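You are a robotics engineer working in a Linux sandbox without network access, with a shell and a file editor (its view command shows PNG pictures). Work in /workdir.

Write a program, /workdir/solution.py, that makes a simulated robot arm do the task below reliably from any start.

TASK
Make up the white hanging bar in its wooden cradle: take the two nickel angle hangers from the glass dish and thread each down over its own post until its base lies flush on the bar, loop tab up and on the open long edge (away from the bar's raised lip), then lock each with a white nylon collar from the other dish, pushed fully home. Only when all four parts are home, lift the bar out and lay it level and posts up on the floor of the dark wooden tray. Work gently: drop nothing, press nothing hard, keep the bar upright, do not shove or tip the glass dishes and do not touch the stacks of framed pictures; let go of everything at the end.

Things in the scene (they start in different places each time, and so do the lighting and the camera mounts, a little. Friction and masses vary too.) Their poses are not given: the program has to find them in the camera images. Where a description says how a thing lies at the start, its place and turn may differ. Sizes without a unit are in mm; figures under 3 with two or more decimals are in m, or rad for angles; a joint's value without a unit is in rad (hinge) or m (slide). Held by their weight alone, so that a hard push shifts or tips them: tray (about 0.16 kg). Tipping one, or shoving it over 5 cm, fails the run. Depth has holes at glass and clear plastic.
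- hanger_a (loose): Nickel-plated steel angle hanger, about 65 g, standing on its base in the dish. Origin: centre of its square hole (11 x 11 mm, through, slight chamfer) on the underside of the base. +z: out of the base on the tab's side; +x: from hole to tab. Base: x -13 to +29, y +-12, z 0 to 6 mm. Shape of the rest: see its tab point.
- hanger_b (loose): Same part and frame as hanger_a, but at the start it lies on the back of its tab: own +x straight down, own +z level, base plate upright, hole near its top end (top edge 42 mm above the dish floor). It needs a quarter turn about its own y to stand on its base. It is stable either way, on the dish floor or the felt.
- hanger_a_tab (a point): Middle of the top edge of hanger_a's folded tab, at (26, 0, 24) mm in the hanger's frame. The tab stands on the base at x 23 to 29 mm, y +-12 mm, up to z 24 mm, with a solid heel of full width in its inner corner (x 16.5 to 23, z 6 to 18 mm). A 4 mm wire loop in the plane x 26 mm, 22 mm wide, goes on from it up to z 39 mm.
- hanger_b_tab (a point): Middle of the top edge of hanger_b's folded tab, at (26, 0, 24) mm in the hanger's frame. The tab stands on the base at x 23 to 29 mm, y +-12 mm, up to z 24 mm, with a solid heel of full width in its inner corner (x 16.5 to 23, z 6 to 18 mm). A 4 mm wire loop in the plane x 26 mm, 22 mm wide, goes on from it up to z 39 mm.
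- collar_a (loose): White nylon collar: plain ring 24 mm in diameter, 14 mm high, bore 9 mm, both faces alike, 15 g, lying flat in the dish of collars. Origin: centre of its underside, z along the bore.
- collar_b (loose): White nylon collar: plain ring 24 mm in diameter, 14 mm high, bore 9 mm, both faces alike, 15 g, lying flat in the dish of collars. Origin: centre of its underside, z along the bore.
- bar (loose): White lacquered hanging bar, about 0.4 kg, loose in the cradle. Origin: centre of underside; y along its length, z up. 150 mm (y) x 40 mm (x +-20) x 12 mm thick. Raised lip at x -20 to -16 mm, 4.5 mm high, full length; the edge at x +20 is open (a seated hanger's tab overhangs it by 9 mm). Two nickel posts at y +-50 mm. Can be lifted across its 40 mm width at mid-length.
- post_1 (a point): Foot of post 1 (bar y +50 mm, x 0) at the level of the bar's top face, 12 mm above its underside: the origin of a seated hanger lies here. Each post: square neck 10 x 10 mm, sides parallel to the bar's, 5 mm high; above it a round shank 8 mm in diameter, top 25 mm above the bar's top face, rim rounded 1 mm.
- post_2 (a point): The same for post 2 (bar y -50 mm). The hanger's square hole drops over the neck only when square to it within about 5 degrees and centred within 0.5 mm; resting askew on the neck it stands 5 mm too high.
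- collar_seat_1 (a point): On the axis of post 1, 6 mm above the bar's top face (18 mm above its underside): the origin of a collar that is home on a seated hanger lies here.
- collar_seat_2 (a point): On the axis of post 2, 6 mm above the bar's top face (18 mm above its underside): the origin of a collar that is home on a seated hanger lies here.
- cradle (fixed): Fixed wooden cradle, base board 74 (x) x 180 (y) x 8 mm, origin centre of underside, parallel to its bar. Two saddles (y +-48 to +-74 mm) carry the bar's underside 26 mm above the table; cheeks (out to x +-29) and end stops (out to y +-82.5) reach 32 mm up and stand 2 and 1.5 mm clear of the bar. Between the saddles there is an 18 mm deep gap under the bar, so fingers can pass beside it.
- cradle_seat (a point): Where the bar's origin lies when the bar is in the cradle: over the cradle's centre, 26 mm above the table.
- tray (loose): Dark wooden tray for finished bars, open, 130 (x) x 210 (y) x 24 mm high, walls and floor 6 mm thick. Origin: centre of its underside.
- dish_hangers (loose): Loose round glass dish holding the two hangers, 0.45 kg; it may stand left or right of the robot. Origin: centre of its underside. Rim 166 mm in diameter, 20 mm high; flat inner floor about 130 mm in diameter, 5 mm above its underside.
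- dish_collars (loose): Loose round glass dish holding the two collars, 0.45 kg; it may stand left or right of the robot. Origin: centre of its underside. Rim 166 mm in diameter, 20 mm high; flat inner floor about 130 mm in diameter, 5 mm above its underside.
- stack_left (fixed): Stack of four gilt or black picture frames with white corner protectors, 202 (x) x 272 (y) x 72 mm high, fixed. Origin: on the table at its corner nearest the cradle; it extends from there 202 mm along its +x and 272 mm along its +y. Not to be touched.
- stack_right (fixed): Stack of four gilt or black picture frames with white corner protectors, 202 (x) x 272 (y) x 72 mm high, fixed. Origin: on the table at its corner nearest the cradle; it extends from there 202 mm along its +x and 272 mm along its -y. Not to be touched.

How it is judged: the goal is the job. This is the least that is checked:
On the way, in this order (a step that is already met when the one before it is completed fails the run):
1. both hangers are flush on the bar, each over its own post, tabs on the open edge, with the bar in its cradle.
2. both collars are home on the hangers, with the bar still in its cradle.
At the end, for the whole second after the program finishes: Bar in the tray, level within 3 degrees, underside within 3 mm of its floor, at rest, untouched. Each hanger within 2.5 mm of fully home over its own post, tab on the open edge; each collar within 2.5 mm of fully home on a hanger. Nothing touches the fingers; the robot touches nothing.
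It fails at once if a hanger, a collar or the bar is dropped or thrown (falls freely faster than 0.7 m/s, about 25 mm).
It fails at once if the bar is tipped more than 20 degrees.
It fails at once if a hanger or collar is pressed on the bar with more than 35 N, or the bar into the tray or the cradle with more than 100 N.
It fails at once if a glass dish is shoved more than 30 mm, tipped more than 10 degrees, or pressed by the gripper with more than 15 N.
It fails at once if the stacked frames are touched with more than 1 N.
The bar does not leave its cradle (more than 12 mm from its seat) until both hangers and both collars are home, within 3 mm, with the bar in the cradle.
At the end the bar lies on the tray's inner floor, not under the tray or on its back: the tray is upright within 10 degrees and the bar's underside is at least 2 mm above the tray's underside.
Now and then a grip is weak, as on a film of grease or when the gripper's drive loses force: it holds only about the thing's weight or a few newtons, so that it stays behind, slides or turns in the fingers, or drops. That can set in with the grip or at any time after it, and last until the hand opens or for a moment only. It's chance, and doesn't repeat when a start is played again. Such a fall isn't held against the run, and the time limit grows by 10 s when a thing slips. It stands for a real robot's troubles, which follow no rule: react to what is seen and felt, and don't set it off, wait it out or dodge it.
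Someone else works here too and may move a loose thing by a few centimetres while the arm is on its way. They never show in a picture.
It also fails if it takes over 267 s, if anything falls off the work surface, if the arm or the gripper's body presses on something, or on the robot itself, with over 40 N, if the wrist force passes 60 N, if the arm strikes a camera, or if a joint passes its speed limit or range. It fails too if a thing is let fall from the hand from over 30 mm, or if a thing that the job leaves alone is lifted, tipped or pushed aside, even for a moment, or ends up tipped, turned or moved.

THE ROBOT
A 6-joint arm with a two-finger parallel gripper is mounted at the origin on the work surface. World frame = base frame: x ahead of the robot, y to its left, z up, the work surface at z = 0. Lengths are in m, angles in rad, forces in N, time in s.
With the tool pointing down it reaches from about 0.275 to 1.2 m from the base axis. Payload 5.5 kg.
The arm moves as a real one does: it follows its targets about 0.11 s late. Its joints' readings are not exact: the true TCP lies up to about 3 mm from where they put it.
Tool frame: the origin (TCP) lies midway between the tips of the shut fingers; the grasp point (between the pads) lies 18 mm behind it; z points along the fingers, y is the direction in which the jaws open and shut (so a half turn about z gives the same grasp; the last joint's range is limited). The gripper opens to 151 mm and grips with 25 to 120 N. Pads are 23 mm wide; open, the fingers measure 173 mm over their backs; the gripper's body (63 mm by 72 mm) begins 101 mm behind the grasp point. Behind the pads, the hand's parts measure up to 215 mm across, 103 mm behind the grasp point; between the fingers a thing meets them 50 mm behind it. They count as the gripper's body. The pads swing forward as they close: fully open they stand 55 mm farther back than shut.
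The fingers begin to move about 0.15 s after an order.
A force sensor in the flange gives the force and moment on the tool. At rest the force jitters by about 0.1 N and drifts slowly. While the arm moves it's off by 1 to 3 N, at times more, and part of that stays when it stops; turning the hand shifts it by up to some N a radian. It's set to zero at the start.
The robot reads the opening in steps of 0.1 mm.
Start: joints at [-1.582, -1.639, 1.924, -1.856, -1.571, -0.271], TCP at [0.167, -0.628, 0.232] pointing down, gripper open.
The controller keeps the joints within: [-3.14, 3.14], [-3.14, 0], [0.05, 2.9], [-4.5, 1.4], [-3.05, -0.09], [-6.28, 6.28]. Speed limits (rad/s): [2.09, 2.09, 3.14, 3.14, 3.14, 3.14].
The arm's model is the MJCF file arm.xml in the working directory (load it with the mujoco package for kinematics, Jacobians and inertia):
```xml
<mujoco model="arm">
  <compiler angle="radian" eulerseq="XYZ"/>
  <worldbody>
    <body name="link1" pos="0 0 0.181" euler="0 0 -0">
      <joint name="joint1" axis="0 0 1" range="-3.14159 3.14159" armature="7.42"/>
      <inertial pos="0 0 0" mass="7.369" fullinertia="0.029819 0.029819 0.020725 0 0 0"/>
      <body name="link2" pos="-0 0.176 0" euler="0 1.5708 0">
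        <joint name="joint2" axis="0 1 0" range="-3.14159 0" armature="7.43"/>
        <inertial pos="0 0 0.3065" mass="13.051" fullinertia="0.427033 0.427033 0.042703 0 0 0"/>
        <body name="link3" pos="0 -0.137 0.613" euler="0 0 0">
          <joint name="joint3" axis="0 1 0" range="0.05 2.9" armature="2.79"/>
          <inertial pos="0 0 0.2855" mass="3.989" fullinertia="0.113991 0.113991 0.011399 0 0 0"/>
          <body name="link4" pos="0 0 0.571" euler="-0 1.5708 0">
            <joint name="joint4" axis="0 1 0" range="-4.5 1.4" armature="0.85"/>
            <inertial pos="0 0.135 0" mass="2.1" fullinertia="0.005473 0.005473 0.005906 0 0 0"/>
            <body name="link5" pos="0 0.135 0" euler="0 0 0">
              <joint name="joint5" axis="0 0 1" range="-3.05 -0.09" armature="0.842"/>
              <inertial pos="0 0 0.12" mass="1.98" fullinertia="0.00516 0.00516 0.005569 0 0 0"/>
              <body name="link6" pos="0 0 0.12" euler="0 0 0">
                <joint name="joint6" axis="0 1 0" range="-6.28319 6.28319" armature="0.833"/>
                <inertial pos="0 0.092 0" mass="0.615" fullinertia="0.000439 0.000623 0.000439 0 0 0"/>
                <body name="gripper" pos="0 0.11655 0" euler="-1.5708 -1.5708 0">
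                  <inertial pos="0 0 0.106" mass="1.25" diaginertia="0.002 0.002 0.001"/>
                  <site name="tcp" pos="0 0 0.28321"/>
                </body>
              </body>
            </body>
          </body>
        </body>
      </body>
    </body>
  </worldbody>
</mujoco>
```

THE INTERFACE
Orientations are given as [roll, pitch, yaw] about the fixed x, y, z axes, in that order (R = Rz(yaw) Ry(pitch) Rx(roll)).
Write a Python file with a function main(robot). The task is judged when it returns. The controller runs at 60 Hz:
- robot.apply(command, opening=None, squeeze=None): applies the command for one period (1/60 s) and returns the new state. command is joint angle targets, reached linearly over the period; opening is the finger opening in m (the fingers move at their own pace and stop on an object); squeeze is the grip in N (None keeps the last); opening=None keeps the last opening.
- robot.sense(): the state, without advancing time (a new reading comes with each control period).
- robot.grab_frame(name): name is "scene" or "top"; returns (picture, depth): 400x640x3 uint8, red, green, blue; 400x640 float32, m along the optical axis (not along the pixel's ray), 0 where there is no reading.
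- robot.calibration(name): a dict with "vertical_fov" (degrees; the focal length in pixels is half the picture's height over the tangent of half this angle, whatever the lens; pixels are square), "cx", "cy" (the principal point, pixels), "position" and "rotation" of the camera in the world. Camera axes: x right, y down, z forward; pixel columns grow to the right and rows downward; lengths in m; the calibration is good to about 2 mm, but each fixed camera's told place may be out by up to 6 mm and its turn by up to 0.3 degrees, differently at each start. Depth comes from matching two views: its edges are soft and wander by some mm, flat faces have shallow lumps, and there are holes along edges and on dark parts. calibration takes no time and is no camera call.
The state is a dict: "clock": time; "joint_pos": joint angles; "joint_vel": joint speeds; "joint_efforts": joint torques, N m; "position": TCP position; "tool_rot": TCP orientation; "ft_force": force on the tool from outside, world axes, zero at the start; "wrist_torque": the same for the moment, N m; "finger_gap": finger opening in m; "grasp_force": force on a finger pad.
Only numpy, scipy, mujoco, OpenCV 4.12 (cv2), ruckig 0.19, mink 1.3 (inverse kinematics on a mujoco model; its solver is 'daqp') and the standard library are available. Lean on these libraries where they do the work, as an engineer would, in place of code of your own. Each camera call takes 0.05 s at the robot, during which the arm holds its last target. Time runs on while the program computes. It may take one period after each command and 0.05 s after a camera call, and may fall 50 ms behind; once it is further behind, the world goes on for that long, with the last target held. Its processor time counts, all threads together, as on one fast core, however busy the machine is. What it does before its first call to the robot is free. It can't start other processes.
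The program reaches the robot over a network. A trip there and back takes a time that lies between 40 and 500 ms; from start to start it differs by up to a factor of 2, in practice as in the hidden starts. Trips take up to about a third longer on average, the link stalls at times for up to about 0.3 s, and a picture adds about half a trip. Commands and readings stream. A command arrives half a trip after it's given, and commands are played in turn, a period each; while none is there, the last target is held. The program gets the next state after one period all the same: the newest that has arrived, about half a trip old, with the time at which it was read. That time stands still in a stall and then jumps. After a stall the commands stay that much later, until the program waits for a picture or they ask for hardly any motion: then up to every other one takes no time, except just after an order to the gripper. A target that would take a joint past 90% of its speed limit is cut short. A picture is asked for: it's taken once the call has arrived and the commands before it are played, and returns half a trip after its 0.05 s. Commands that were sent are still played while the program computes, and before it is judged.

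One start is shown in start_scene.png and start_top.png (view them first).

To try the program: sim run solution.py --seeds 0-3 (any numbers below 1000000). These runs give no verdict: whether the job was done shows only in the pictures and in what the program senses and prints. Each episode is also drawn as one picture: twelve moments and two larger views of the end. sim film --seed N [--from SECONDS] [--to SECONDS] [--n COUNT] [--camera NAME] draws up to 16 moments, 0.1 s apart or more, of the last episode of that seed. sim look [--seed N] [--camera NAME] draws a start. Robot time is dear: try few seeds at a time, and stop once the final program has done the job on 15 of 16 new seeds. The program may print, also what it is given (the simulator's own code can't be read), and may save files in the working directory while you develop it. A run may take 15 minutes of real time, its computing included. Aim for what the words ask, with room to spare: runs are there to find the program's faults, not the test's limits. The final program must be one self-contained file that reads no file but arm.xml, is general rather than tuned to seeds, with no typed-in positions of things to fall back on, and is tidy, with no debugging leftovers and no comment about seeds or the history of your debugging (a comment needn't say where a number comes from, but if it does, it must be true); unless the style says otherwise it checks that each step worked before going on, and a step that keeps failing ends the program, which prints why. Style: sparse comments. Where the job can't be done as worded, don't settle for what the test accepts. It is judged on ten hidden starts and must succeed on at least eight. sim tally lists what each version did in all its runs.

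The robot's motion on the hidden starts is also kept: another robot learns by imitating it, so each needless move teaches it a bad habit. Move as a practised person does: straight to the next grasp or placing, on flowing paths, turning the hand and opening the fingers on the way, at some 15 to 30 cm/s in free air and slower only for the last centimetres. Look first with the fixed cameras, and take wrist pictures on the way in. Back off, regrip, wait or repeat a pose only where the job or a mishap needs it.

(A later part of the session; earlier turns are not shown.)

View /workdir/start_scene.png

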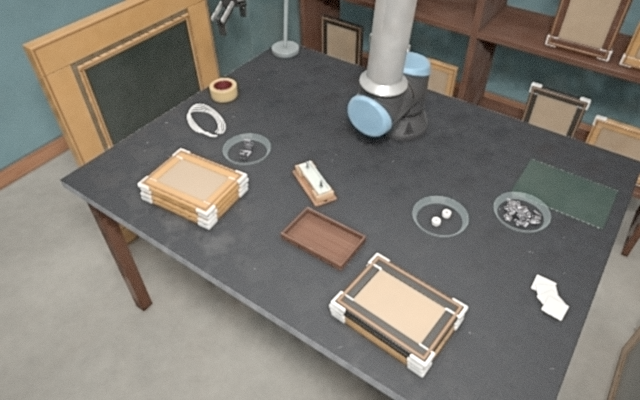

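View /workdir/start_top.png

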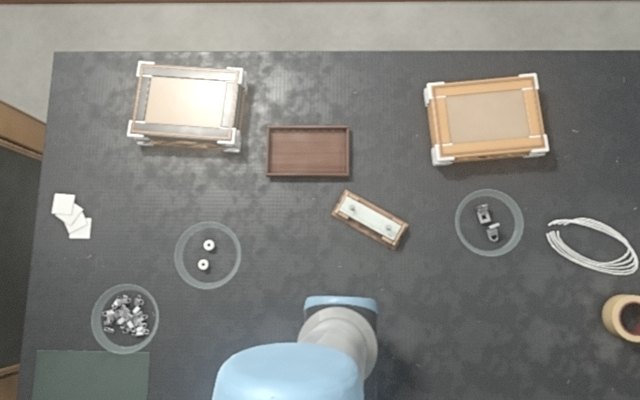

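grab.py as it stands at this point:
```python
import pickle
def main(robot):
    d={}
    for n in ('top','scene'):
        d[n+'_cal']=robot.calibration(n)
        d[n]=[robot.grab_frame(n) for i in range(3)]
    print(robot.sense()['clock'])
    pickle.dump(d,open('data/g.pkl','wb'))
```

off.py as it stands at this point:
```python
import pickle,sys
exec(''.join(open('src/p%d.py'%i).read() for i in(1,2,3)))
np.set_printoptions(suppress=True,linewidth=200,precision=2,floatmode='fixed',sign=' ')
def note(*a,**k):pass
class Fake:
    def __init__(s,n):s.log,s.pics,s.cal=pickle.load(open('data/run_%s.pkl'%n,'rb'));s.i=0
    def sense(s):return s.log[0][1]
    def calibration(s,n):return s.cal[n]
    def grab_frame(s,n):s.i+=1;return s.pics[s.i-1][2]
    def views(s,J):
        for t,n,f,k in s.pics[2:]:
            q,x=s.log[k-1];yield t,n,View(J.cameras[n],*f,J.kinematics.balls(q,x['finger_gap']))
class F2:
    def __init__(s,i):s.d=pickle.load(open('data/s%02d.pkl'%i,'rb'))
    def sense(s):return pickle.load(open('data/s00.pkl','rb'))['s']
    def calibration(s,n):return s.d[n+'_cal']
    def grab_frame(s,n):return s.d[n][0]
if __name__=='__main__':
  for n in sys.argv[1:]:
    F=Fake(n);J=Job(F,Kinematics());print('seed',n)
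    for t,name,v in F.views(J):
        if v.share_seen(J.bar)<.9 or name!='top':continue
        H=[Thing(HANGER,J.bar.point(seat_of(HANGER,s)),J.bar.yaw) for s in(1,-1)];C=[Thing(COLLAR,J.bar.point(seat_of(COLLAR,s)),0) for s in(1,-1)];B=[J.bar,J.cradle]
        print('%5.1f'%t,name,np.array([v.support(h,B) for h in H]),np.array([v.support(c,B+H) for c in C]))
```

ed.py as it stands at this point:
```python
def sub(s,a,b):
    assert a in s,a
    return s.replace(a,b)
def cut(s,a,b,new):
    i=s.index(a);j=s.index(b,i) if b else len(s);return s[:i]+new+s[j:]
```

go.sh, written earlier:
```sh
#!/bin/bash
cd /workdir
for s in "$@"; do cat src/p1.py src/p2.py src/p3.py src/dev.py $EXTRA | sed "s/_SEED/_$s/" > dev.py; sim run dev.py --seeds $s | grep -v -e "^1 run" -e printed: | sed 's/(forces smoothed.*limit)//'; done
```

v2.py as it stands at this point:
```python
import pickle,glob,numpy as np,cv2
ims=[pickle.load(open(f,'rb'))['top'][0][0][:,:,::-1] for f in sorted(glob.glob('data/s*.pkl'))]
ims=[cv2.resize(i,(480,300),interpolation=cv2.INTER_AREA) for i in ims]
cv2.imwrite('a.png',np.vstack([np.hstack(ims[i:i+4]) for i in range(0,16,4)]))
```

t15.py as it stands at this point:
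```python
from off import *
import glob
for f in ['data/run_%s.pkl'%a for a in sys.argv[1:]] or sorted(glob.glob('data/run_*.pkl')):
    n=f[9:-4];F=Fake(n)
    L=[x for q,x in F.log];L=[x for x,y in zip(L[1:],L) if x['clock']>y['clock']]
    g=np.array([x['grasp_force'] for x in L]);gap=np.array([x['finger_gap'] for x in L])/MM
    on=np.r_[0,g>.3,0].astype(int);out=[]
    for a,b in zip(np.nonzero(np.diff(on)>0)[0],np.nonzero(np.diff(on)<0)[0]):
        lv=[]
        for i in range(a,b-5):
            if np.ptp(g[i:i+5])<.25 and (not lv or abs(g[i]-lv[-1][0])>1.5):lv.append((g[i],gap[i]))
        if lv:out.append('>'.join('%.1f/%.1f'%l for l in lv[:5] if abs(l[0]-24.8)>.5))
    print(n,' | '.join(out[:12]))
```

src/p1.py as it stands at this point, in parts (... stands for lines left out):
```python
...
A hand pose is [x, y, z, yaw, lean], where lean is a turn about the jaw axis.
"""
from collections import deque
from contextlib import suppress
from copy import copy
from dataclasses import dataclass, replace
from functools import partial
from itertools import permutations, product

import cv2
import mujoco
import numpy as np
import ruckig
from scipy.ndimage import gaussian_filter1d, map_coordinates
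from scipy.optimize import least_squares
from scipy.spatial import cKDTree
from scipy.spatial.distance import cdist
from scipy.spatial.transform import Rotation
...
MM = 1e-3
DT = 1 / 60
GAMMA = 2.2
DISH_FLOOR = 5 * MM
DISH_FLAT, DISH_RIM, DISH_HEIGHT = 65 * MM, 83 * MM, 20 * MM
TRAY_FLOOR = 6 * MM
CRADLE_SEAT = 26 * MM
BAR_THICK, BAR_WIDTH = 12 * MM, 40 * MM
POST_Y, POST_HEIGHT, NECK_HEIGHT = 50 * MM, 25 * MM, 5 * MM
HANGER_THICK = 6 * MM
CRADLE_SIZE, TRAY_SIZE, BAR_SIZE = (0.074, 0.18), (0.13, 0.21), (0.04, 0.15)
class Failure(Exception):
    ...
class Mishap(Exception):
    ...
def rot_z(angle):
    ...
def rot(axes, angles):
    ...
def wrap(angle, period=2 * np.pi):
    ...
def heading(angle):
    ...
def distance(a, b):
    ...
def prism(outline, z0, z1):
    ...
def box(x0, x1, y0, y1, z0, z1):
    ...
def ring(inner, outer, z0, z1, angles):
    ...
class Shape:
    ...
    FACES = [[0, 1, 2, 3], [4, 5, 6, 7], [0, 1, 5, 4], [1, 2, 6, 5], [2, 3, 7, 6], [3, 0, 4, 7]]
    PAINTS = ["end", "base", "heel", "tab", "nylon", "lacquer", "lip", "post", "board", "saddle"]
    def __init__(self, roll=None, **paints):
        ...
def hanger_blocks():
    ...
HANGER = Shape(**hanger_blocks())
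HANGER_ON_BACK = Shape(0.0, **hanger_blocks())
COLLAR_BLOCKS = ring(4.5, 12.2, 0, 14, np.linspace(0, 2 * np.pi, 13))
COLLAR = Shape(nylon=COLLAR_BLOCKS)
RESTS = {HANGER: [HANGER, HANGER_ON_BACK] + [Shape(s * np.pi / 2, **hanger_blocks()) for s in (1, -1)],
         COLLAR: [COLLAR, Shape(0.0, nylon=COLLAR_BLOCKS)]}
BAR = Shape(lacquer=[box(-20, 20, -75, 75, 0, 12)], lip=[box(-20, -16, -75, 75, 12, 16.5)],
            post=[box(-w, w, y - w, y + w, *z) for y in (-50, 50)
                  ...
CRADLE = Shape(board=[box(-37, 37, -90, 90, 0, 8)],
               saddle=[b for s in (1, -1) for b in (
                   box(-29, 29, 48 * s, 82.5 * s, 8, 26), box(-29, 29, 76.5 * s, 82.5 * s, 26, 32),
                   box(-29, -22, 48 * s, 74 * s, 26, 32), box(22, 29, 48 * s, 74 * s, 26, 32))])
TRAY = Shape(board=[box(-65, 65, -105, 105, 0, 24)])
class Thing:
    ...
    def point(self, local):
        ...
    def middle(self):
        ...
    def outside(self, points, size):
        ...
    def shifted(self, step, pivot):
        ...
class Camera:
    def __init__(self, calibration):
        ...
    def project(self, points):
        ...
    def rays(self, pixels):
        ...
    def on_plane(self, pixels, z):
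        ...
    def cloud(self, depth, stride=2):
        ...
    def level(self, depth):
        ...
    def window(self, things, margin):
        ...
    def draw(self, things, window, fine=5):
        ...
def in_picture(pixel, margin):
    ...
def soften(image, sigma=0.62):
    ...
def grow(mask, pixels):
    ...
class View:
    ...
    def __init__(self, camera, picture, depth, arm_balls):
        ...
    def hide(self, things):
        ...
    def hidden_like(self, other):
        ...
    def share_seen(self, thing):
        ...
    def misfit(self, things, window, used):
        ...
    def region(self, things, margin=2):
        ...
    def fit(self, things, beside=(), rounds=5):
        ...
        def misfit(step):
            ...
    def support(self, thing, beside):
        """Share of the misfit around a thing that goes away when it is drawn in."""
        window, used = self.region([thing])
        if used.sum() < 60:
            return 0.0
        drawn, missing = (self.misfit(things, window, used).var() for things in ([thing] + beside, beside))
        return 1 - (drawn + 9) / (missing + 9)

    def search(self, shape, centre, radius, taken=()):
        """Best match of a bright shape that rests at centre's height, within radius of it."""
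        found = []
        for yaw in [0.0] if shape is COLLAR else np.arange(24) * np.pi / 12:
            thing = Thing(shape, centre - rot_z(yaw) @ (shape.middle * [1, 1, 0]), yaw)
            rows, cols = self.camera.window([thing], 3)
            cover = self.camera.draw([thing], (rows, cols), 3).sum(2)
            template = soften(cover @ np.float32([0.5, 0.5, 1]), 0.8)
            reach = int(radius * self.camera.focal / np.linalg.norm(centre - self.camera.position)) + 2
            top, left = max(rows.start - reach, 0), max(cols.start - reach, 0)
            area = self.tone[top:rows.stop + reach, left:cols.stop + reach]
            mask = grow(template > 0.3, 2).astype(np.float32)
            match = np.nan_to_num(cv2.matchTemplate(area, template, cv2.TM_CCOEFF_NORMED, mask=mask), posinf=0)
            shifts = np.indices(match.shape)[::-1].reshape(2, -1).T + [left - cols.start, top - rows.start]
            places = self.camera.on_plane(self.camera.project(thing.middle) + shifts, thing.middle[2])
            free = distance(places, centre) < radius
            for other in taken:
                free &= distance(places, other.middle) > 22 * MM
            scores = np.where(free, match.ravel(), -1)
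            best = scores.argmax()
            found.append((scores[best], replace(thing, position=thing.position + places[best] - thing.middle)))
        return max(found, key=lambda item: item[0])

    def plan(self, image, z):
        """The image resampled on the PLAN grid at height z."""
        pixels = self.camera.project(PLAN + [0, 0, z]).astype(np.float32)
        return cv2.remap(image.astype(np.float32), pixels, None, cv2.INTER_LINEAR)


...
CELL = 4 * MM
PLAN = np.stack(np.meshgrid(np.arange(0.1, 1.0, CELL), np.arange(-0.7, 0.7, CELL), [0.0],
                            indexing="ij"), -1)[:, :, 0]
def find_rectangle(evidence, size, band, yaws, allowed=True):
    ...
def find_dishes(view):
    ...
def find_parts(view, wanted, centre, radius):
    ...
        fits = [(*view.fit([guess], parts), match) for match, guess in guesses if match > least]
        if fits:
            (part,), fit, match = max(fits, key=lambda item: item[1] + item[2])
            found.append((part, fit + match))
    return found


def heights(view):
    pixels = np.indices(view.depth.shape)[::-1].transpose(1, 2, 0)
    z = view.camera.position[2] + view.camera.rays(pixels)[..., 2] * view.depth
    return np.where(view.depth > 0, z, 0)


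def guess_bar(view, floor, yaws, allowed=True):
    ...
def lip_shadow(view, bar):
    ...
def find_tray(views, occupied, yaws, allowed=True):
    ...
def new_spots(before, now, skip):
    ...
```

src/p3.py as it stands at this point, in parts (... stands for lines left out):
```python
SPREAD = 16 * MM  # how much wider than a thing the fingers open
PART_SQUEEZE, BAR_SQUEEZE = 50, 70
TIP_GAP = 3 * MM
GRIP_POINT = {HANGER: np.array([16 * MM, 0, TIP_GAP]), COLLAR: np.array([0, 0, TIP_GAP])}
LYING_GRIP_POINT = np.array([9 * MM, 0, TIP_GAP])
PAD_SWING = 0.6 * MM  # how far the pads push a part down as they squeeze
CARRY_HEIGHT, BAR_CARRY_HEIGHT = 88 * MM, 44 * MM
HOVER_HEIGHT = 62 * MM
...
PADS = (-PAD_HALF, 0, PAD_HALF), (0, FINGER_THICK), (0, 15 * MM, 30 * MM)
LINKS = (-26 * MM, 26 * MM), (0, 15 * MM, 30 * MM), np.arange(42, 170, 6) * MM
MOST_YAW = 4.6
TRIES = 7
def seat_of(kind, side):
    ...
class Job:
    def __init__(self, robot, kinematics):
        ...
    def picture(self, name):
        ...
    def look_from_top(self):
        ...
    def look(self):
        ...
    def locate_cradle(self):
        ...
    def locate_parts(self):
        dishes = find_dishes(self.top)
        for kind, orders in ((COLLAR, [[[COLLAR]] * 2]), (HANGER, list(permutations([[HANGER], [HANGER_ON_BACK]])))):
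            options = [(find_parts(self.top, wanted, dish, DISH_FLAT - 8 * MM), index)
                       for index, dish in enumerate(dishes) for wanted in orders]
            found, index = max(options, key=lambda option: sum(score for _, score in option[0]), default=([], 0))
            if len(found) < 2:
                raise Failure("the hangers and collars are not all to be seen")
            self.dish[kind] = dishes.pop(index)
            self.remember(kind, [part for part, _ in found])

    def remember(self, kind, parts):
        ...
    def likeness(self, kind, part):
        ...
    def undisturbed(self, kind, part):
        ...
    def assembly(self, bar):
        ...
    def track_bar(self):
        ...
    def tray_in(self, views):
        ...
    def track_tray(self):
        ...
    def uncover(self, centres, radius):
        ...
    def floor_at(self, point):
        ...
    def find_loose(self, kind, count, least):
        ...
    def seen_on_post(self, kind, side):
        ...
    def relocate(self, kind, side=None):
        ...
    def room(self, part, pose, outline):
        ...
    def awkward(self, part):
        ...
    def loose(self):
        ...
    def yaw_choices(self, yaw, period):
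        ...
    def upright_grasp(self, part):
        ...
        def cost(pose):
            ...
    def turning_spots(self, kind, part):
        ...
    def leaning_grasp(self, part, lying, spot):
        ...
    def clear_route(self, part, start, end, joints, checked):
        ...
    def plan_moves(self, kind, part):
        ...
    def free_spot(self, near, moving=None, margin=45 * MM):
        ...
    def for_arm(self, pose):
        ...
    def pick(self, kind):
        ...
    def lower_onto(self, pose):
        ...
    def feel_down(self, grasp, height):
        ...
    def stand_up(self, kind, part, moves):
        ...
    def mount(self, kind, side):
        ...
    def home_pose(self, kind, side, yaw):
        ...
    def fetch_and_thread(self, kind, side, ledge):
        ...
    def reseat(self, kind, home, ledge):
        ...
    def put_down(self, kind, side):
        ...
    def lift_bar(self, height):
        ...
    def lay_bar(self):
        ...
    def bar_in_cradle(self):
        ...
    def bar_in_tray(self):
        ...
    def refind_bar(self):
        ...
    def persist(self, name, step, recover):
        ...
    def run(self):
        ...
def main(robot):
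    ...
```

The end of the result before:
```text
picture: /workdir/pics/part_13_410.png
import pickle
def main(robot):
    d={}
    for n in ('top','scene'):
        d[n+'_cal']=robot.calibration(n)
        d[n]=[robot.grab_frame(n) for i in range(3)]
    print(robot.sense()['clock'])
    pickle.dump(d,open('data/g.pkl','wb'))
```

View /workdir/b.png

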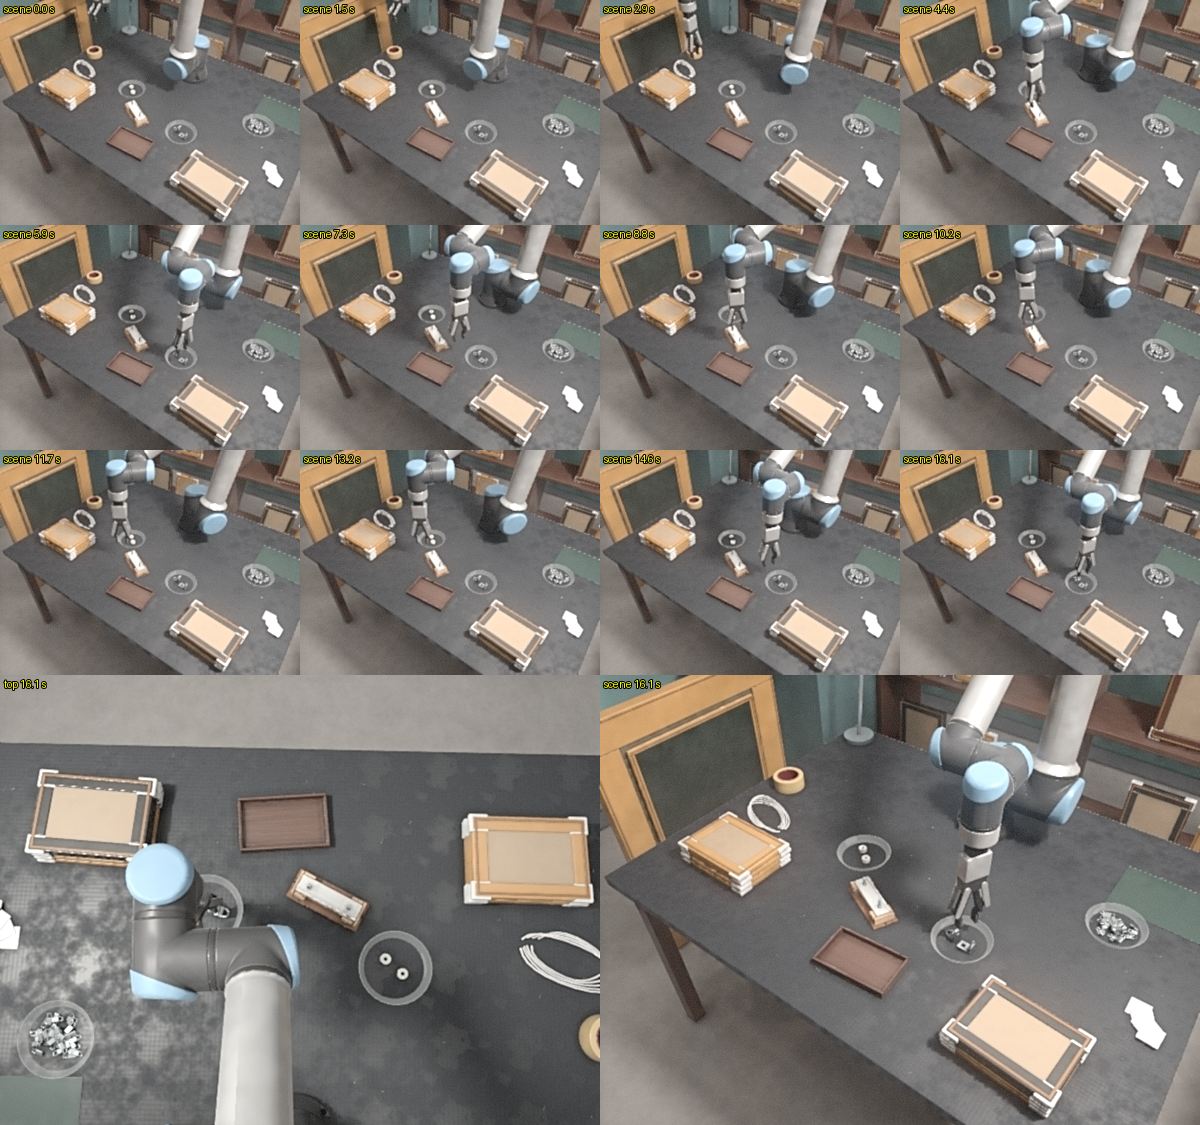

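```bash
cd /workdir && sim run grab.py --seeds 410 | head -1; cp data/g.pkl data/s410.pkl; cat > t17.py <<'E'
from off import *
J=Job(F2(410),Kinematics())
print(J.dish,[(p.shape is HANGER,p.position/MM,p.yaw) for p in J.loose()])
v=J.top
for d in find_dishes(v):
  for w in ([[HANGER],[HANGER_ON_BACK]],[[HANGER_ON_BACK],[HANGER]]):
    print(d,[(p.shape is HANGER,p.position/MM,round(p.yaw,2),round(s,2),round(v.support(p,[]),2) if 0 else '') for p,s in find_parts(v,w,d,DISH_FLAT-8*MM)])
c=v.camera.project(J.dish[HANGER]);r=45;S=720
x0,y0=int(c[0])-r,int(c[1])-r
a=v.colour[y0:y0+2*r,x0:x0+2*r,::-1].astype(np.uint8);k=S/(2*r);a=cv2.resize(a,(S,S),interpolation=2);b=a.copy()
for t in J.parts[HANGER]:
    for f in v.camera.project(t.point(t.shape.faces)):cv2.polylines(b,[((f-[x0,y0]+.5)*k).astype(np.int32)],True,(0,0,255),1)
cv2.imwrite('a.png',np.hstack([a,b]))
E
python t17.py; ./go.sh 410 | tail -30
```

View /workdir/a.png

```text
seed 410: ran (2.31 s)
{<off.Shape object at 0x7f81f8074cd0>: array([ 0.36, -0.21,  0.01]), <off.Shape object at 0x7f81f8698830>: array([ 0.49,  0.21,  0.01])} [(False, array([ 454.46,  212.10,    5.00]), np.float64(4.435832315090681)), (True, array([ 500.67,  224.88,    5.00]), np.float64(4.431328190289629)), (False, array([ 383.58, -192.59,    5.00]), np.float64(0.0)), (False, array([ 351.64, -229.93,    5.00]), np.float64(0.0))]
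[ 0.36 -0.21  0.01] [(True, array([ 399.13, -181.34,    5.00]), np.float64(3.68), np.float64(1.34), ''), (False, array([ 347.16, -222.64,    5.00]), np.float64(5.47), np.float64(1.59), '')]
[ 0.36 -0.21  0.01] [(False, array([ 347.16, -222.64,    5.00]), np.float64(5.47), np.float64(1.59), ''), (True, array([ 399.13, -181.34,    5.00]), np.float64(3.68), np.float64(1.34), '')]
[ 0.49  0.21  0.01] [(True, array([ 500.67,  224.88,    5.00]), np.float64(4.43), np.float64(1.43), ''), (False, array([ 454.50,  212.16,    5.00]), np.float64(4.43), np.float64(1.3), '')]
[ 0.49  0.21  0.01] [(False, array([ 454.46,  212.10,    5.00]), np.float64(4.44), np.float64(1.3), ''), (True, array([ 500.67,  224.88,    5.00]), np.float64(4.43), np.float64(1.43), '')]
[ 0.20  0.52  0.01] [(True, array([ 244.37,  546.24,    5.00]), np.float64(4.88), np.float64(1.05), ''), (False, array([ 194.92,  518.92,    5.00]), np.float64(0.66), np.float64(1.1), '')]
[ 0.20  0.52  0.01] [(False, array([ 194.92,  519.45,    5.00]), np.float64(0.63), np.float64(1.11), ''), (True, array([ 243.68,  547.14,    5.00]), np.float64(4.94), np.float64(1.03), '')]
    12.0 loose (0, [501.0, 225.0, 5.0], 4.44, 0.73)
    12.0 loose
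    19.1 thread 51.6
    22.2   stuck 5.2
    23.3   stuck 3.9
    24.2   stuck 2.7
    24.9 seated: miss [1.13 0.98 1.02] aim [0. 0.]
    27.0 tray [700.  40.   0.] [0.09 1.17]
    27.0 loose (1, [494.0, 198.0, 5.0], 4.24, 0.87)
    32.2 WEAK 11.995590571314096
    32.5 mishap
    second hanger: it slipped in the fingers
    38.8 tray [700.  40.   0.] [0.09 1.15]
    38.8 loose (1, [494.0, 197.0, 5.0], 4.23, 0.85)
    47.2 stood at [1.56] [-2.06  0.52] [-1.71 -1.05]
    51.6 thread 51.2
    54.6   stuck 5.0
    57.8 seated: miss [0.27 0.03 0.15] aim [0.84 1.  ]
    63.9 thread 51.4
    64.9   stuck 19.2
    67.6 seated: miss [0.78 0.06 0.32] aim [-0.34  0.53]
    69.9 tray [700.  40.   0.] [0.09 1.17]
    73.9 thread 51.6
    76.7   stuck 3.5
    82.9 reseat
    85.5 bar yaws [np.float64(1.0890189057678512), np.float64(-2.052573747821942), np.float64(4.230611559357644)] -0.4761152233140634 -0.4817774210270453 0.08726646259971647
    92.4 tray [700.  40.   0.] [0.09 0.65]
    94.3 bar down 0.19928913161713913
    The bar is made up and lies in the tray.
seed 410 drawn, picture: /workdir/pics/film_131_410.png
```

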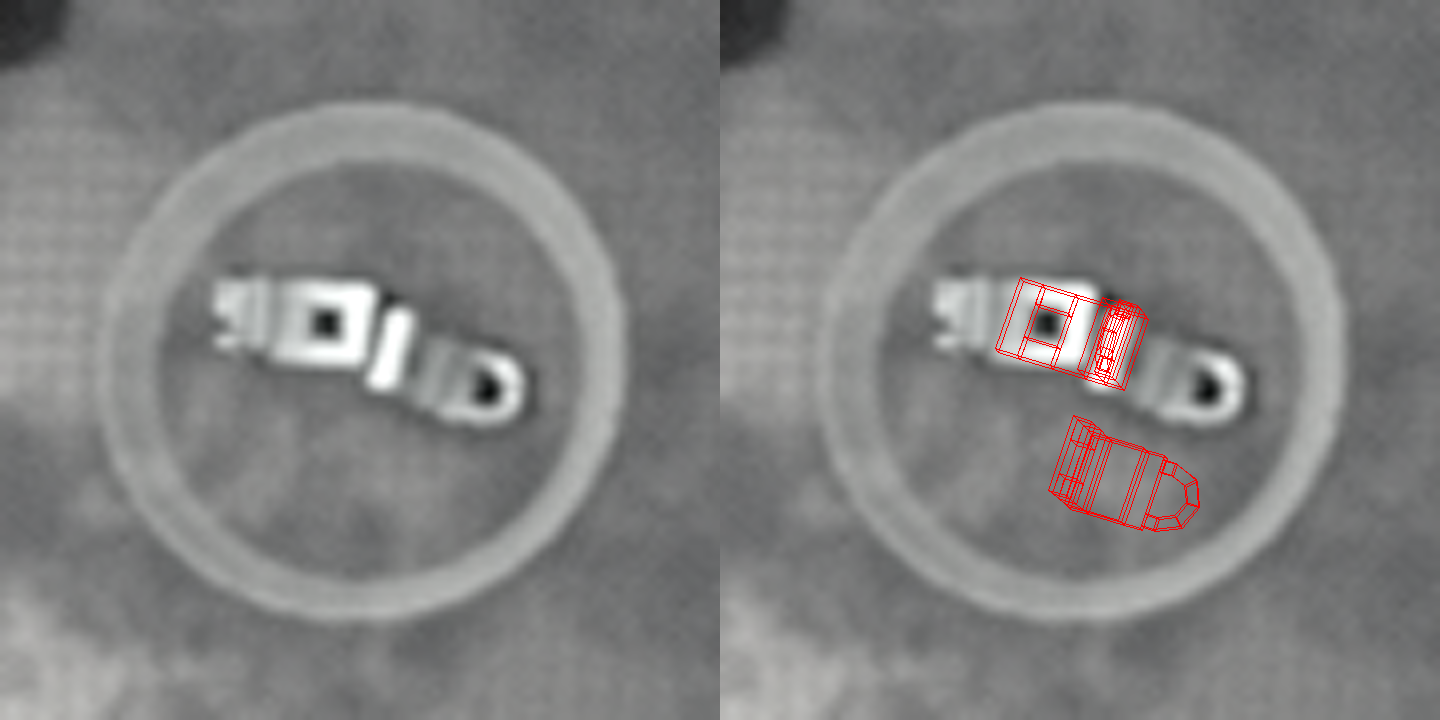

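```bash
cd /workdir && cp solution.py /tmp/v53.py; cp -r src /tmp/src53; python - <<'E'
import cv2
a=cv2.imread('pics/film_131_410.png')[675:,600:]
cv2.imwrite('b.png',cv2.resize(a[230:330,195:325],None,fx=6,fy=6,interpolation=2))
E
grep -n "find_parts\|\.search(" src/*.py; ls data | tr '\n' ' '
```

View /workdir/b.png

```text
src/p1.py:381:def find_parts(view, wanted, centre, radius):
src/p1.py:386:        guesses = [view.search(shape, centre, radius, parts) for shape in shapes]
src/p3.py:81:            options = [(find_parts(self.top, wanted, dish, DISH_FLAT - 8 * MM), index)
src/p3.py:176:        found = [part for part, _ in find_parts(self.top, [RESTS[kind]] * count, dish, DISH_FLAT - 3 * MM)]
src/p3.py:183:            found += [part for part, _ in find_parts(self.top, [RESTS[kind]], spot, 20 * MM)
e1.pkl e2_1.pkl e2_2.pkl e2_4.pkl g.pkl old rec_10.pkl rec_11.pkl rec_12.pkl rec_13.pkl rec_14.pkl rec_15.pkl rec_16.pkl rec_17.pkl rec_18.pkl rec_19.pkl rec_20.pkl rec_202.pkl rec_207.pkl rec_21.pkl rec_301.pkl rec_306.pkl rec_308.pkl rec_35.pkl rec_410.pkl rec_7.pkl run_0.pkl run_1.pkl run_10.pkl run_11.pkl run_13.pkl run_14.pkl run_15.pkl run_16.pkl run_17.pkl run_18.pkl run_19.pkl run_2.pkl run_20.pkl run_202.pkl run_207.pkl run_21.pkl run_3.pkl run_301.pkl run_306.pkl run_308.pkl run_35.pkl run_4.pkl run_410.pkl run_5.pkl run_6.pkl run_7.pkl run_8.pkl run_9.pkl s00.pkl s01.pkl s02.pkl s03.pkl s04.pkl s05.pkl s06.pkl s07.pkl s08.pkl s09.pkl s10.pkl s100.pkl s101.pkl s105.pkl s106.pkl s107.pkl s11.pkl s12.pkl s13.pkl s14.pkl s15.pkl s202.pkl s207.pkl s30.pkl s31.pkl s32.pkl s33.pkl s34.pkl s35.pkl s36.pkl s37.pkl s410.pkl
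```

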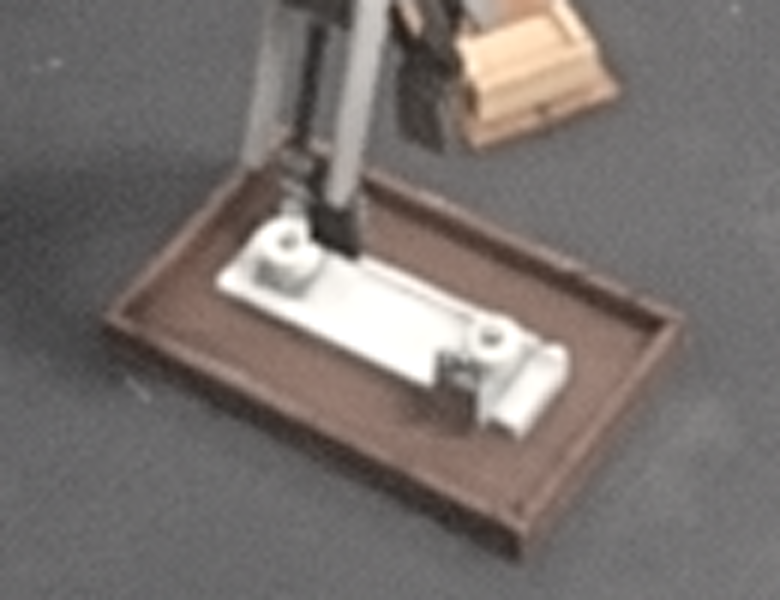

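```bash
cd /workdir && cat > t18.py <<'E'
from off import *
import glob,time,os
K=Kinematics();R={};O=[]
old=pickle.load(open('/tmp/old_parts.pkl','rb')) if os.path.exists('/tmp/old_parts.pkl') else None
for f in sorted(glob.glob('data/s*.pkl'))+sorted(glob.glob('data/run_*.pkl')):
    try:F=Fake(f[9:-4]) if 'run_' in f else F2(int(f[6:-4]));t=time.process_time();J=Job(F,K);t=time.process_time()-t
    except Exception as e: print(f,repr(e));continue
    P=sorted(J.parts[HANGER],key=lambda p:p.shape is not HANGER)+sorted(J.parts[COLLAR],key=lambda p:p.position[0]+.37*p.position[1])
    R[f]=np.array([[*p.position[:2]/MM,np.degrees(p.yaw)] for p in P])
    sup=np.array([J.top.support(p,[J.cradle]+[o for o in P if o is not p]) for p in P])
    if old:
        d=R[f]-old[f];d[:,2]=wrap(d[:,2],360);print(f[5:-4].ljust(8),'%.2f'%t,abs(d[:,:2]).max(1),d[:2,2],sup)
    else:print('%.2f'%t,end=' ')
if not old:pickle.dump(R,open('/tmp/old_parts.pkl','wb'))
E
python t18.py; echo
python - <<'E'
from ed import *
s=open('src/p1.py').read()
s=sub(s,"from itertools import permutations, product","from itertools import product")
s=sub(s,'''    def search(self, shape, centre, radius, taken=()):
        """Best match of a bright shape that rests at centre's height, within radius of it."""
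''','''    def explained(self, thing, ground):
        """How much of the picture's departure from the ground's tone a thing accounts for."""
        window, used = self.region([thing], 1)
        if used.sum() < 30:
            return 0.0
        return np.sum((self.tone[window][used] - ground) ** 2 - 2 * self.misfit([thing], window, used) ** 2)

    def search(self, shape, centre, radius):
        """Distinct matches, the best first, of a bright shape at centre's height and within radius of it."""
''')
a=s.index("            free = distance(places, centre) < radius\n");b=s.index("    def plan(self")
s=s[:a]+'''            scores = np.where(distance(places, centre) < radius, match.ravel(), -1)
            for _ in range(2):
                best = scores.argmax()
                found.append((scores[best], replace(thing, position=thing.position + places[best] - thing.middle)))
                scores[distance(places, places[best]) < 20 * MM] = -1
        distinct = []
        for score, thing in sorted(found, key=lambda item: -item[0]):
            if all(distance(thing.middle, other.middle) > 12 * MM or abs(wrap(thing.yaw - other.yaw)) > 0.9
                   for _, other in distinct):
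                distinct.append((score, thing))
        return distinct

'''+s[b:]
a=s.index("def find_parts(");b=s.index("def heights(")
s=s[:a]+'''def apart(a, b):
    sinks = [Thing(p.shape, p.middle, p.yaw).outside(q.point(q.shape.points), np.ptp(p.shape.points, axis=0)[:2])
             for p, q in ((a, b), (b, a))]
    return distance(a.middle, b.middle) > 22 * MM and (a.shape is COLLAR or np.hstack(sinks).min() > -3 * MM)


def find_parts(view, wanted, centre, radius):
    """The one or two parts that explain the picture best, with scores; wanted lists each one's possible shapes."""
    ground = np.median(view.plan(view.tone, centre[2])[distance(PLAN, centre) < DISH_FLAT])
    worth, matches = {}, {}
    for shape in dict.fromkeys(sum(wanted, [])):
        guesses = view.search(shape, centre, radius)[:2 + len(wanted)]
        for match, guess in guesses:
            if match > max(0.4, guesses[0][0] - 0.25):
                (part,), _ = view.fit([guess], rounds=2)
                worth[part], matches[part] = view.explained(part, ground), match
    options = [(part,) for part in worth]
    if len(wanted) == 2:
        options += [(a, b) for a, b in product(worth, worth)
                    if a.shape in wanted[0] and b.shape in wanted[1] and apart(a, b)]
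    best = max(options, key=lambda parts: sum(map(worth.get, parts)), default=())
    fits = [view.fit([part], [other for other in best if other is not part]) for part in best]
    return [(fitted, fit + matches[part]) for part, ((fitted,), fit) in zip(best, fits)]


'''+s[b:]
open('src/p1.py','w').write(s)
s=open('src/p3.py').read()
s=sub(s,"for kind, orders in ((COLLAR, [[[COLLAR]] * 2]), (HANGER, list(permutations([[HANGER], [HANGER_ON_BACK]])))):","for kind, wanted in ((COLLAR, [[COLLAR]] * 2), (HANGER, [[HANGER], [HANGER_ON_BACK]])):")
s=sub(s,"enumerate(dishes) for wanted in orders]","enumerate(dishes)]")
open('src/p3.py','w').write(s)
E
python t18.py; python t17.py | head -1
```

View /workdir/a.png

```text
1.56 1.79 1.64 1.85 1.69 1.63 1.49 1.84 1.38 1.51 1.49 1.38 1.79 1.56 1.75 1.47 1.56 1.56 1.61 2.03 1.89 1.57 1.97 1.52 1.60 1.34 1.71 1.65 1.50 1.56 1.55 1.34 1.43 1.65 1.42 1.66 1.54 2.31 1.69 1.73 1.56 2.18 1.71 1.66 1.66 1.61 2.08 1.81 1.70 1.65 1.39 1.49 1.50 1.51 1.51 1.48 1.62 1.89 1.39 1.66 
s00      1.29 [ 0.10  0.24  0.04  0.02] [-0.15  0.47] [ 0.88  0.87  0.97  0.98]
s01      1.54 [ 0.06  0.04  0.04  0.08] [-0.12  0.09] [ 0.92  0.89  0.96  0.95]
s02      1.49 [ 0.16  0.05  0.01  0.02] [ 0.56  0.04] [ 0.90  0.89  0.97  0.98]
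s03      1.54 [ 0.15  0.20  0.05  0.10] [ 0.73  0.40] [ 0.91  0.88  0.96  0.96]
s04      1.30 [ 0.10  0.14  0.05  0.06] [-0.08 -0.25] [ 0.91  0.89  0.97  0.97]
s05      1.37 [ 0.04  0.05  0.03  0.01] [-0.05  0.10] [ 0.90  0.91  0.94  0.97]
s06      1.46 [ 0.01  0.26  0.03  0.04] [ 0.15  0.49] [ 0.90  0.91  0.98  0.97]
s07      1.36 [ 0.06  0.18  0.03  0.07] [-0.11 -0.30] [ 0.86  0.85  0.97  0.97]
s08      1.33 [ 0.01  0.01  0.03  0.07] [ 0.01 -0.00] [ 0.93  0.92  0.94  0.93]
s09      1.35 [ 0.03  0.01  0.01  0.15] [ 0.03 -0.03] [ 0.94  0.89  0.95  0.94]
s10      1.23 [ 0.07  0.23  0.02  0.03] [ 0.04 -0.56] [ 0.86  0.90  0.97  0.98]
s100     1.31 [ 0.04  0.11  0.03  0.03] [ 0.18  0.28] [ 0.91  0.81  0.97  0.98]
s101     1.61 [ 0.02  0.02  0.02  0.01] [-0.17 -0.02] [ 0.93  0.93  0.98  0.97]
s105     1.54 [ 0.04  0.08  0.01  0.06] [ 0.01  0.05] [ 0.91  0.91  0.96  0.97]
s106     1.52 [ 0.11  0.03  0.03  0.20] [-0.19  0.04] [ 0.88  0.85  0.97  0.72]
s107     1.37 [ 0.04  0.10  0.03  0.03] [-0.11 -0.06] [ 0.87  0.87  0.97  0.97]
s11      1.32 [ 0.06  0.00  0.05  0.02] [ 0.61  0.06] [ 0.93  0.88  0.97  0.97]
s12      1.48 [ 0.22  0.13  0.00  0.05] [-0.55 -0.09] [ 0.84  0.86  0.98  0.97]
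s13      1.55 [ 0.01  0.00  0.06  0.04] [-0.01  0.03] [ 0.91  0.88  0.95  0.95]
s14      1.91 [ 0.04  0.01  0.01  0.05] [ 0.26  0.01] [ 0.92  0.92  0.97  0.98]
s15      1.84 [ 0.13  0.04  0.10  0.02] [-0.07 -0.04] [ 0.90  0.92  0.96  0.96]
s202     1.21 [ 0.02  0.19  0.09  0.00] [-0.33  0.08] [ 0.78  0.77  0.98  0.96]
s207     1.61 [ 0.17  0.31  0.00  0.07] [-0.07  0.14] [ 0.92  0.89  0.96  0.96]
s30      1.43 [ 0.04  0.07  0.06  0.08] [-0.02  0.10] [ 0.91  0.90  0.91  0.96]
s31      1.44 [ 0.00  0.27  0.00  0.04] [ 0.01 -0.22] [ 0.92  0.85  0.98  0.97]
s32      1.30 [ 0.11  0.02  0.04  0.02] [-0.10 -0.03] [ 0.85  0.86  0.89  0.90]
s33      1.55 [ 0.08  0.16  0.09  0.03] [ 0.07 -0.03] [ 0.87  0.88  0.97  0.97]
s34      1.55 [ 0.01  0.12  0.08  0.08] [-0.26  0.35] [ 0.88  0.89  0.95  0.93]
s35      1.47 [ 0.11  0.14  0.05  0.05] [ 0.04  0.24] [ 0.88  0.80  0.97  0.97]
s36      1.35 [ 1.18  0.29  0.03  0.05] [-179.15   -0.32] [ 0.79  0.74  0.97  0.96]
s37      1.55 [ 0.08  0.11  0.09  0.03] [ 0.07  0.18] [ 0.91  0.91  0.93  0.94]
s410     1.43 [  0.06  26.41   0.01   0.03] [   0.10  162.29] [ 0.73  0.49  0.98  0.97]
run_0    1.35 [ 0.03  0.11  0.03  0.02] [ 0.11  0.28] [ 0.88  0.87  0.97  0.98]
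run_1    1.30 [ 0.04  0.07  0.02  0.04] [-0.51 -0.07] [ 0.92  0.89  0.96  0.95]
run_10   1.45 [ 0.03  0.06  0.07  0.04] [-0.05  0.20] [ 0.85  0.90  0.97  0.98]
run_11   1.35 [ 0.05  0.03  0.05  0.03] [ 0.12 -0.03] [ 0.93  0.88  0.97  0.97]
run_13   1.48 [ 0.09  0.00  0.03  0.00] [ 0.36 -0.03] [ 0.91  0.88  0.95  0.95]
run_14   1.94 [ 0.09  0.00  0.05  0.05] [ 0.07 -0.01] [ 0.92  0.92  0.97  0.98]
run_15   1.73 [ 0.00  0.11  0.09  0.01] [ 0.01 -0.33] [ 0.90  0.91  0.96  0.96]
run_16   1.67 [ 0.16  0.15  0.03  0.05] [ 0.32 -0.10] [ 0.89  0.89  0.98  0.98]
run_17   1.57 [ 0.07  0.08  0.04  0.00] [ 0.22  0.14] [ 0.81  0.77  0.97  0.98]
run_18   2.01 [ 0.08  0.10  0.09  0.02] [-0.05  0.13] [ 0.90  0.92  0.97  0.97]
run_19   1.71 [ 0.03  0.14  0.04  0.05] [-0.36  0.09] [ 0.85  0.83  0.98  0.98]
run_2    1.39 [ 0.01  0.22  0.01  0.01] [-0.25  0.26] [ 0.90  0.89  0.97  0.98]
run_20   1.47 [ 0.02  0.21  0.06  0.01] [ 0.00  0.39] [ 0.91  0.91  0.96  0.98]
run_202  1.47 [ 0.05  0.28  0.05  0.01] [-0.05  0.09] [ 0.78  0.77  0.98  0.96]
run_207  1.67 [ 0.10  0.20  0.05  0.05] [ 0.25  0.06] [ 0.92  0.89  0.96  0.96]
run_21   1.62 [ 0.01  0.04  0.02  0.06] [-0.04  0.19] [ 0.88  0.89  0.96  0.97]
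run_3    1.51 [ 0.23  0.27  0.07  0.25] [ 0.02 -0.63] [ 0.91  0.87  0.96  0.96]
run_301  1.52 [ 0.09  0.03  0.03  0.02] [-0.18 -0.02] [ 0.89  0.82  0.97  0.98]
run_306  1.29 [ 0.01  0.11  0.25  0.16] [-0.02  0.00] [ 0.92  0.92  0.95  0.94]
run_308  1.39 [ 0.04  0.05  0.29  0.12] [-0.04  0.44] [ 0.84  0.89  0.75  0.87]
run_35   1.33 [ 0.04  0.14  0.05  0.00] [ 0.11  0.34] [ 0.88  0.80  0.97  0.97]
run_4    1.46 [ 0.09  0.02  0.04  0.06] [ 0.44 -0.31] [ 0.91  0.89  0.97  0.97]
run_410  1.42 [  0.04  27.26   0.01   0.01] [   0.06  162.89] [ 0.73  0.51  0.98  0.97]
run_5    1.25 [ 0.03  0.07  0.04  0.13] [-0.16  0.19] [ 0.91  0.91  0.94  0.97]
run_6    1.51 [ 0.07  0.24  0.05  0.03] [-0.09  0.45] [ 0.90  0.91  0.98  0.98]
run_7    1.60 [ 0.04  0.09  0.03  0.06] [-0.25  0.04] [ 0.85  0.85  0.97  0.97]
run_8    1.38 [ 0.01  0.01  0.04  0.06] [ 0.02 -0.00] [ 0.93  0.92  0.94  0.93]
run_9    1.39 [ 0.02  0.02  0.01  0.05] [ 0.01 -0.10] [ 0.94  0.89  0.95  0.95]
{<off.Shape object at 0x7f0ed2588cd0>: array([ 0.36, -0.21,  0.01]), <off.Shape object at 0x7f0ed2c9c830>: array([ 0.49,  0.21,  0.01])} [(True, array([ 500.62,  224.84,    5.00]), np.float64(4.433100420872795)), (False, array([ 446.21,  185.69,    5.00]), np.float64(0.9851544629192639)), (False, array([ 383.59, -192.57,    5.00]), np.float64(0.0)), (False, array([ 351.64, -229.94,    5.00]), np.float64(0.0))]
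```

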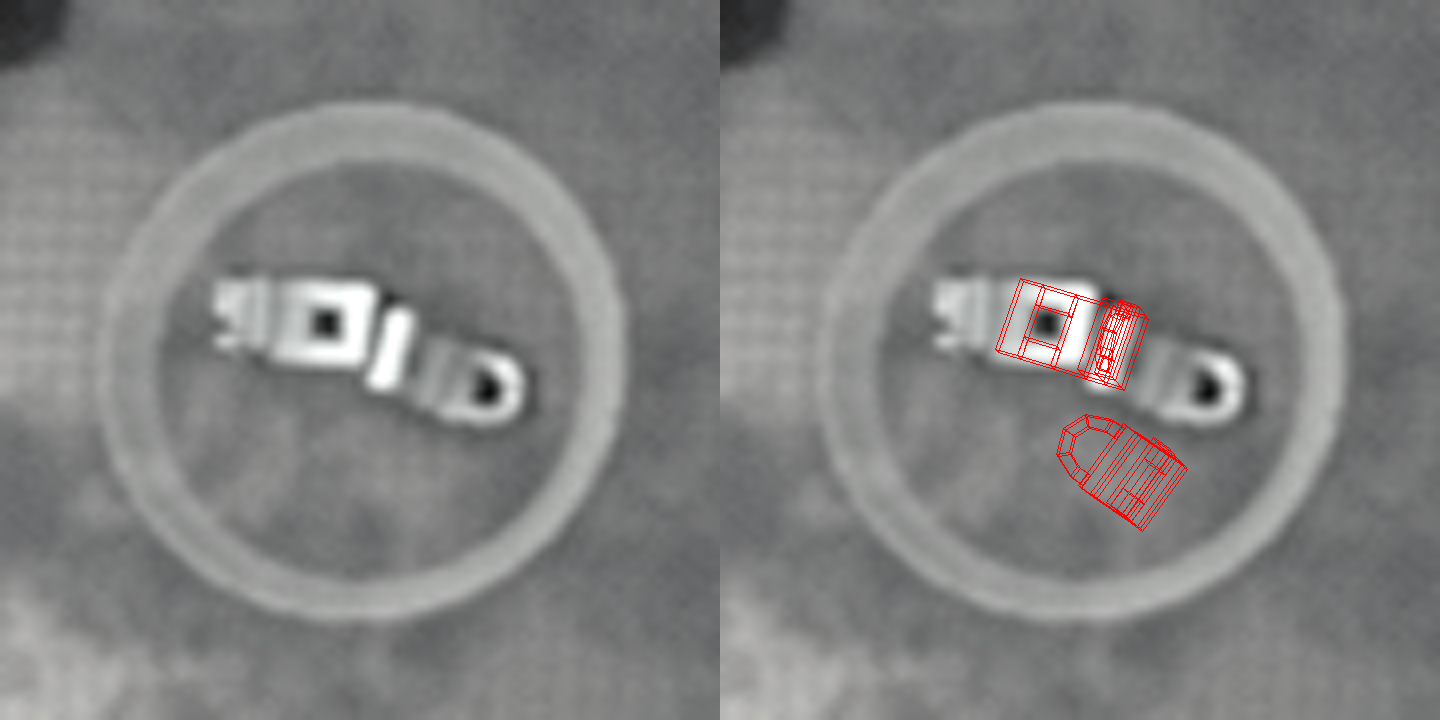

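```bash
cd /workdir && cat > t19.py <<'E'
from off import *
O=[]
for n in map(int,sys.argv[1:]):
    J=Job(F2(n),Kinematics());v=J.top;c=J.dish[HANGER]
    ground=np.median(v.plan(v.tone,c[2])[distance(PLAN,c)<DISH_FLAT]);print(n,'ground',ground,c/MM)
    for sh in (HANGER,HANGER_ON_BACK):
        for m,g in v.search(sh,c,DISH_FLAT-8*MM)[:10]:
            (p,),f=v.fit([g],rounds=2)
            print(' ',sh is HANGER,'%.2f'%m,p.position[:2]/MM,'%.2f fit %.2f worth %.0f'%(p.yaw,f,v.explained(p,ground)/1000))
    cc=v.camera.project(c);r=36;S=400
    x0,y0=int(cc[0])-r,int(cc[1])-r
    a=v.colour[y0:y0+2*r,x0:x0+2*r,::-1].astype(np.uint8);k=S/(2*r);a=cv2.resize(a,(S,S),interpolation=2);b=a.copy()
    for t in J.parts[HANGER]:
        for f in v.camera.project(t.point(t.shape.faces)):cv2.polylines(b,[((f-[x0,y0]+.5)*k).astype(np.int32)],True,(0,0,255),1)
    h=cv2.applyColorMap(np.clip(heights(v)[y0:y0+2*r,x0:x0+2*r]/.045*255,0,255).astype(np.uint8),2);h[v.depth[y0:y0+2*r,x0:x0+2*r]==0]=0
    O.append(np.hstack([a,b,cv2.resize(h,(S,S),interpolation=0)]))
cv2.imwrite('a.png',np.vstack(O))
E
python t19.py 410 36
```

View /workdir/a.png

```text
410 ground 123.052734 [ 488.00  212.00    5.00]
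  True 0.69 [ 500.67  224.88] 4.43 fit 0.74 worth 1008
  True 0.67 [ 449.95  192.46] 1.20 fit 0.54 worth 6
  True 0.67 [ 457.91  212.22] 4.24 fit 0.57 worth 8
  True 0.67 [ 501.62  224.89] 1.55 fit 0.65 worth 950
  True 0.49 [ 499.93  224.55] 6.09 fit 0.69 worth 658
  True 0.48 [ 506.91  206.76] 2.91 fit 0.59 worth 486
  True 0.48 [ 496.50  210.53] 1.26 fit 0.43 worth 444
  True 0.48 [ 501.39  225.30] 3.01 fit 0.73 worth 691
  True 0.47 [ 484.63  215.08] 5.87 fit 0.50 worth 334
  True 0.45 [ 463.72  231.75] 2.76 fit 0.54 worth 6
  False 0.72 [ 454.15  212.05] 4.47 fit 0.57 worth 7
  False 0.66 [ 444.68  184.26] 1.01 fit 0.58 worth 10
  False 0.59 [ 490.85  200.73] 1.16 fit 0.57 worth 697
  False 0.57 [ 481.69  213.55] 5.99 fit 0.47 worth 374
  False 0.56 [ 502.46  204.85] 2.71 fit 0.58 worth 477
  False 0.55 [ 440.75  236.37] 0.41 fit 0.49 worth 5
  False 0.54 [ 455.47  188.38] 2.27 fit 0.53 worth 7
  False 0.53 [ 487.73  201.43] 4.48 fit 0.76 worth 515
  False 0.49 [ 499.07  226.08] 4.44 fit 0.56 worth 692
  False 0.48 [ 437.74  206.89] 5.53 fit 0.47 worth 4
36 ground 113.15625 [ 528.00  152.00    5.00]
  True 0.78 [ 539.72  158.38] 0.64 fit 0.84 worth 925
  True 0.68 [ 489.42  138.81] 0.34 fit 0.70 worth 447
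  True 0.62 [ 540.33  159.01] 3.63 fit 0.71 worth 942
  True 0.57 [ 540.32  159.20] 5.34 fit 0.75 worth 694
  True 0.54 [ 509.45  146.19] 3.48 fit 0.60 worth 333
  True 0.48 [ 507.61  180.77] 3.10 fit 0.29 worth -2
  True 0.47 [ 550.43  145.43] 2.15 fit 0.56 worth 365
  True 0.46 [ 516.99  130.35] 2.09 fit 0.49 worth 133
  True 0.45 [ 504.66  163.38] 4.90 fit 0.48 worth 117
  True 0.40 [ 541.50  158.65] 2.05 fit 0.73 worth 694
  False 0.79 [ 514.63  146.98] 3.45 fit 0.80 worth 521
  False 0.58 [ 561.43  175.15] 3.80 fit 0.63 worth 685
  False 0.57 [ 535.12  170.06] 5.27 fit 0.58 worth 447
  False 0.56 [ 481.95  181.49] -0.04 fit 0.45 worth -0
  False 0.55 [ 530.32  151.88] 0.62 fit 0.49 worth 518
  False 0.53 [ 501.99  153.04] 5.31 fit 0.51 worth 153
  False 0.53 [ 513.59  182.35] 3.32 fit 0.38 worth -1
  False 0.53 [ 508.02  133.87] 1.67 fit 0.46 worth 96
  False 0.52 [ 491.04  171.57] 1.13 fit 0.37 worth 0
  False 0.51 [ 548.82  150.57] 2.23 fit 0.57 worth 396
```

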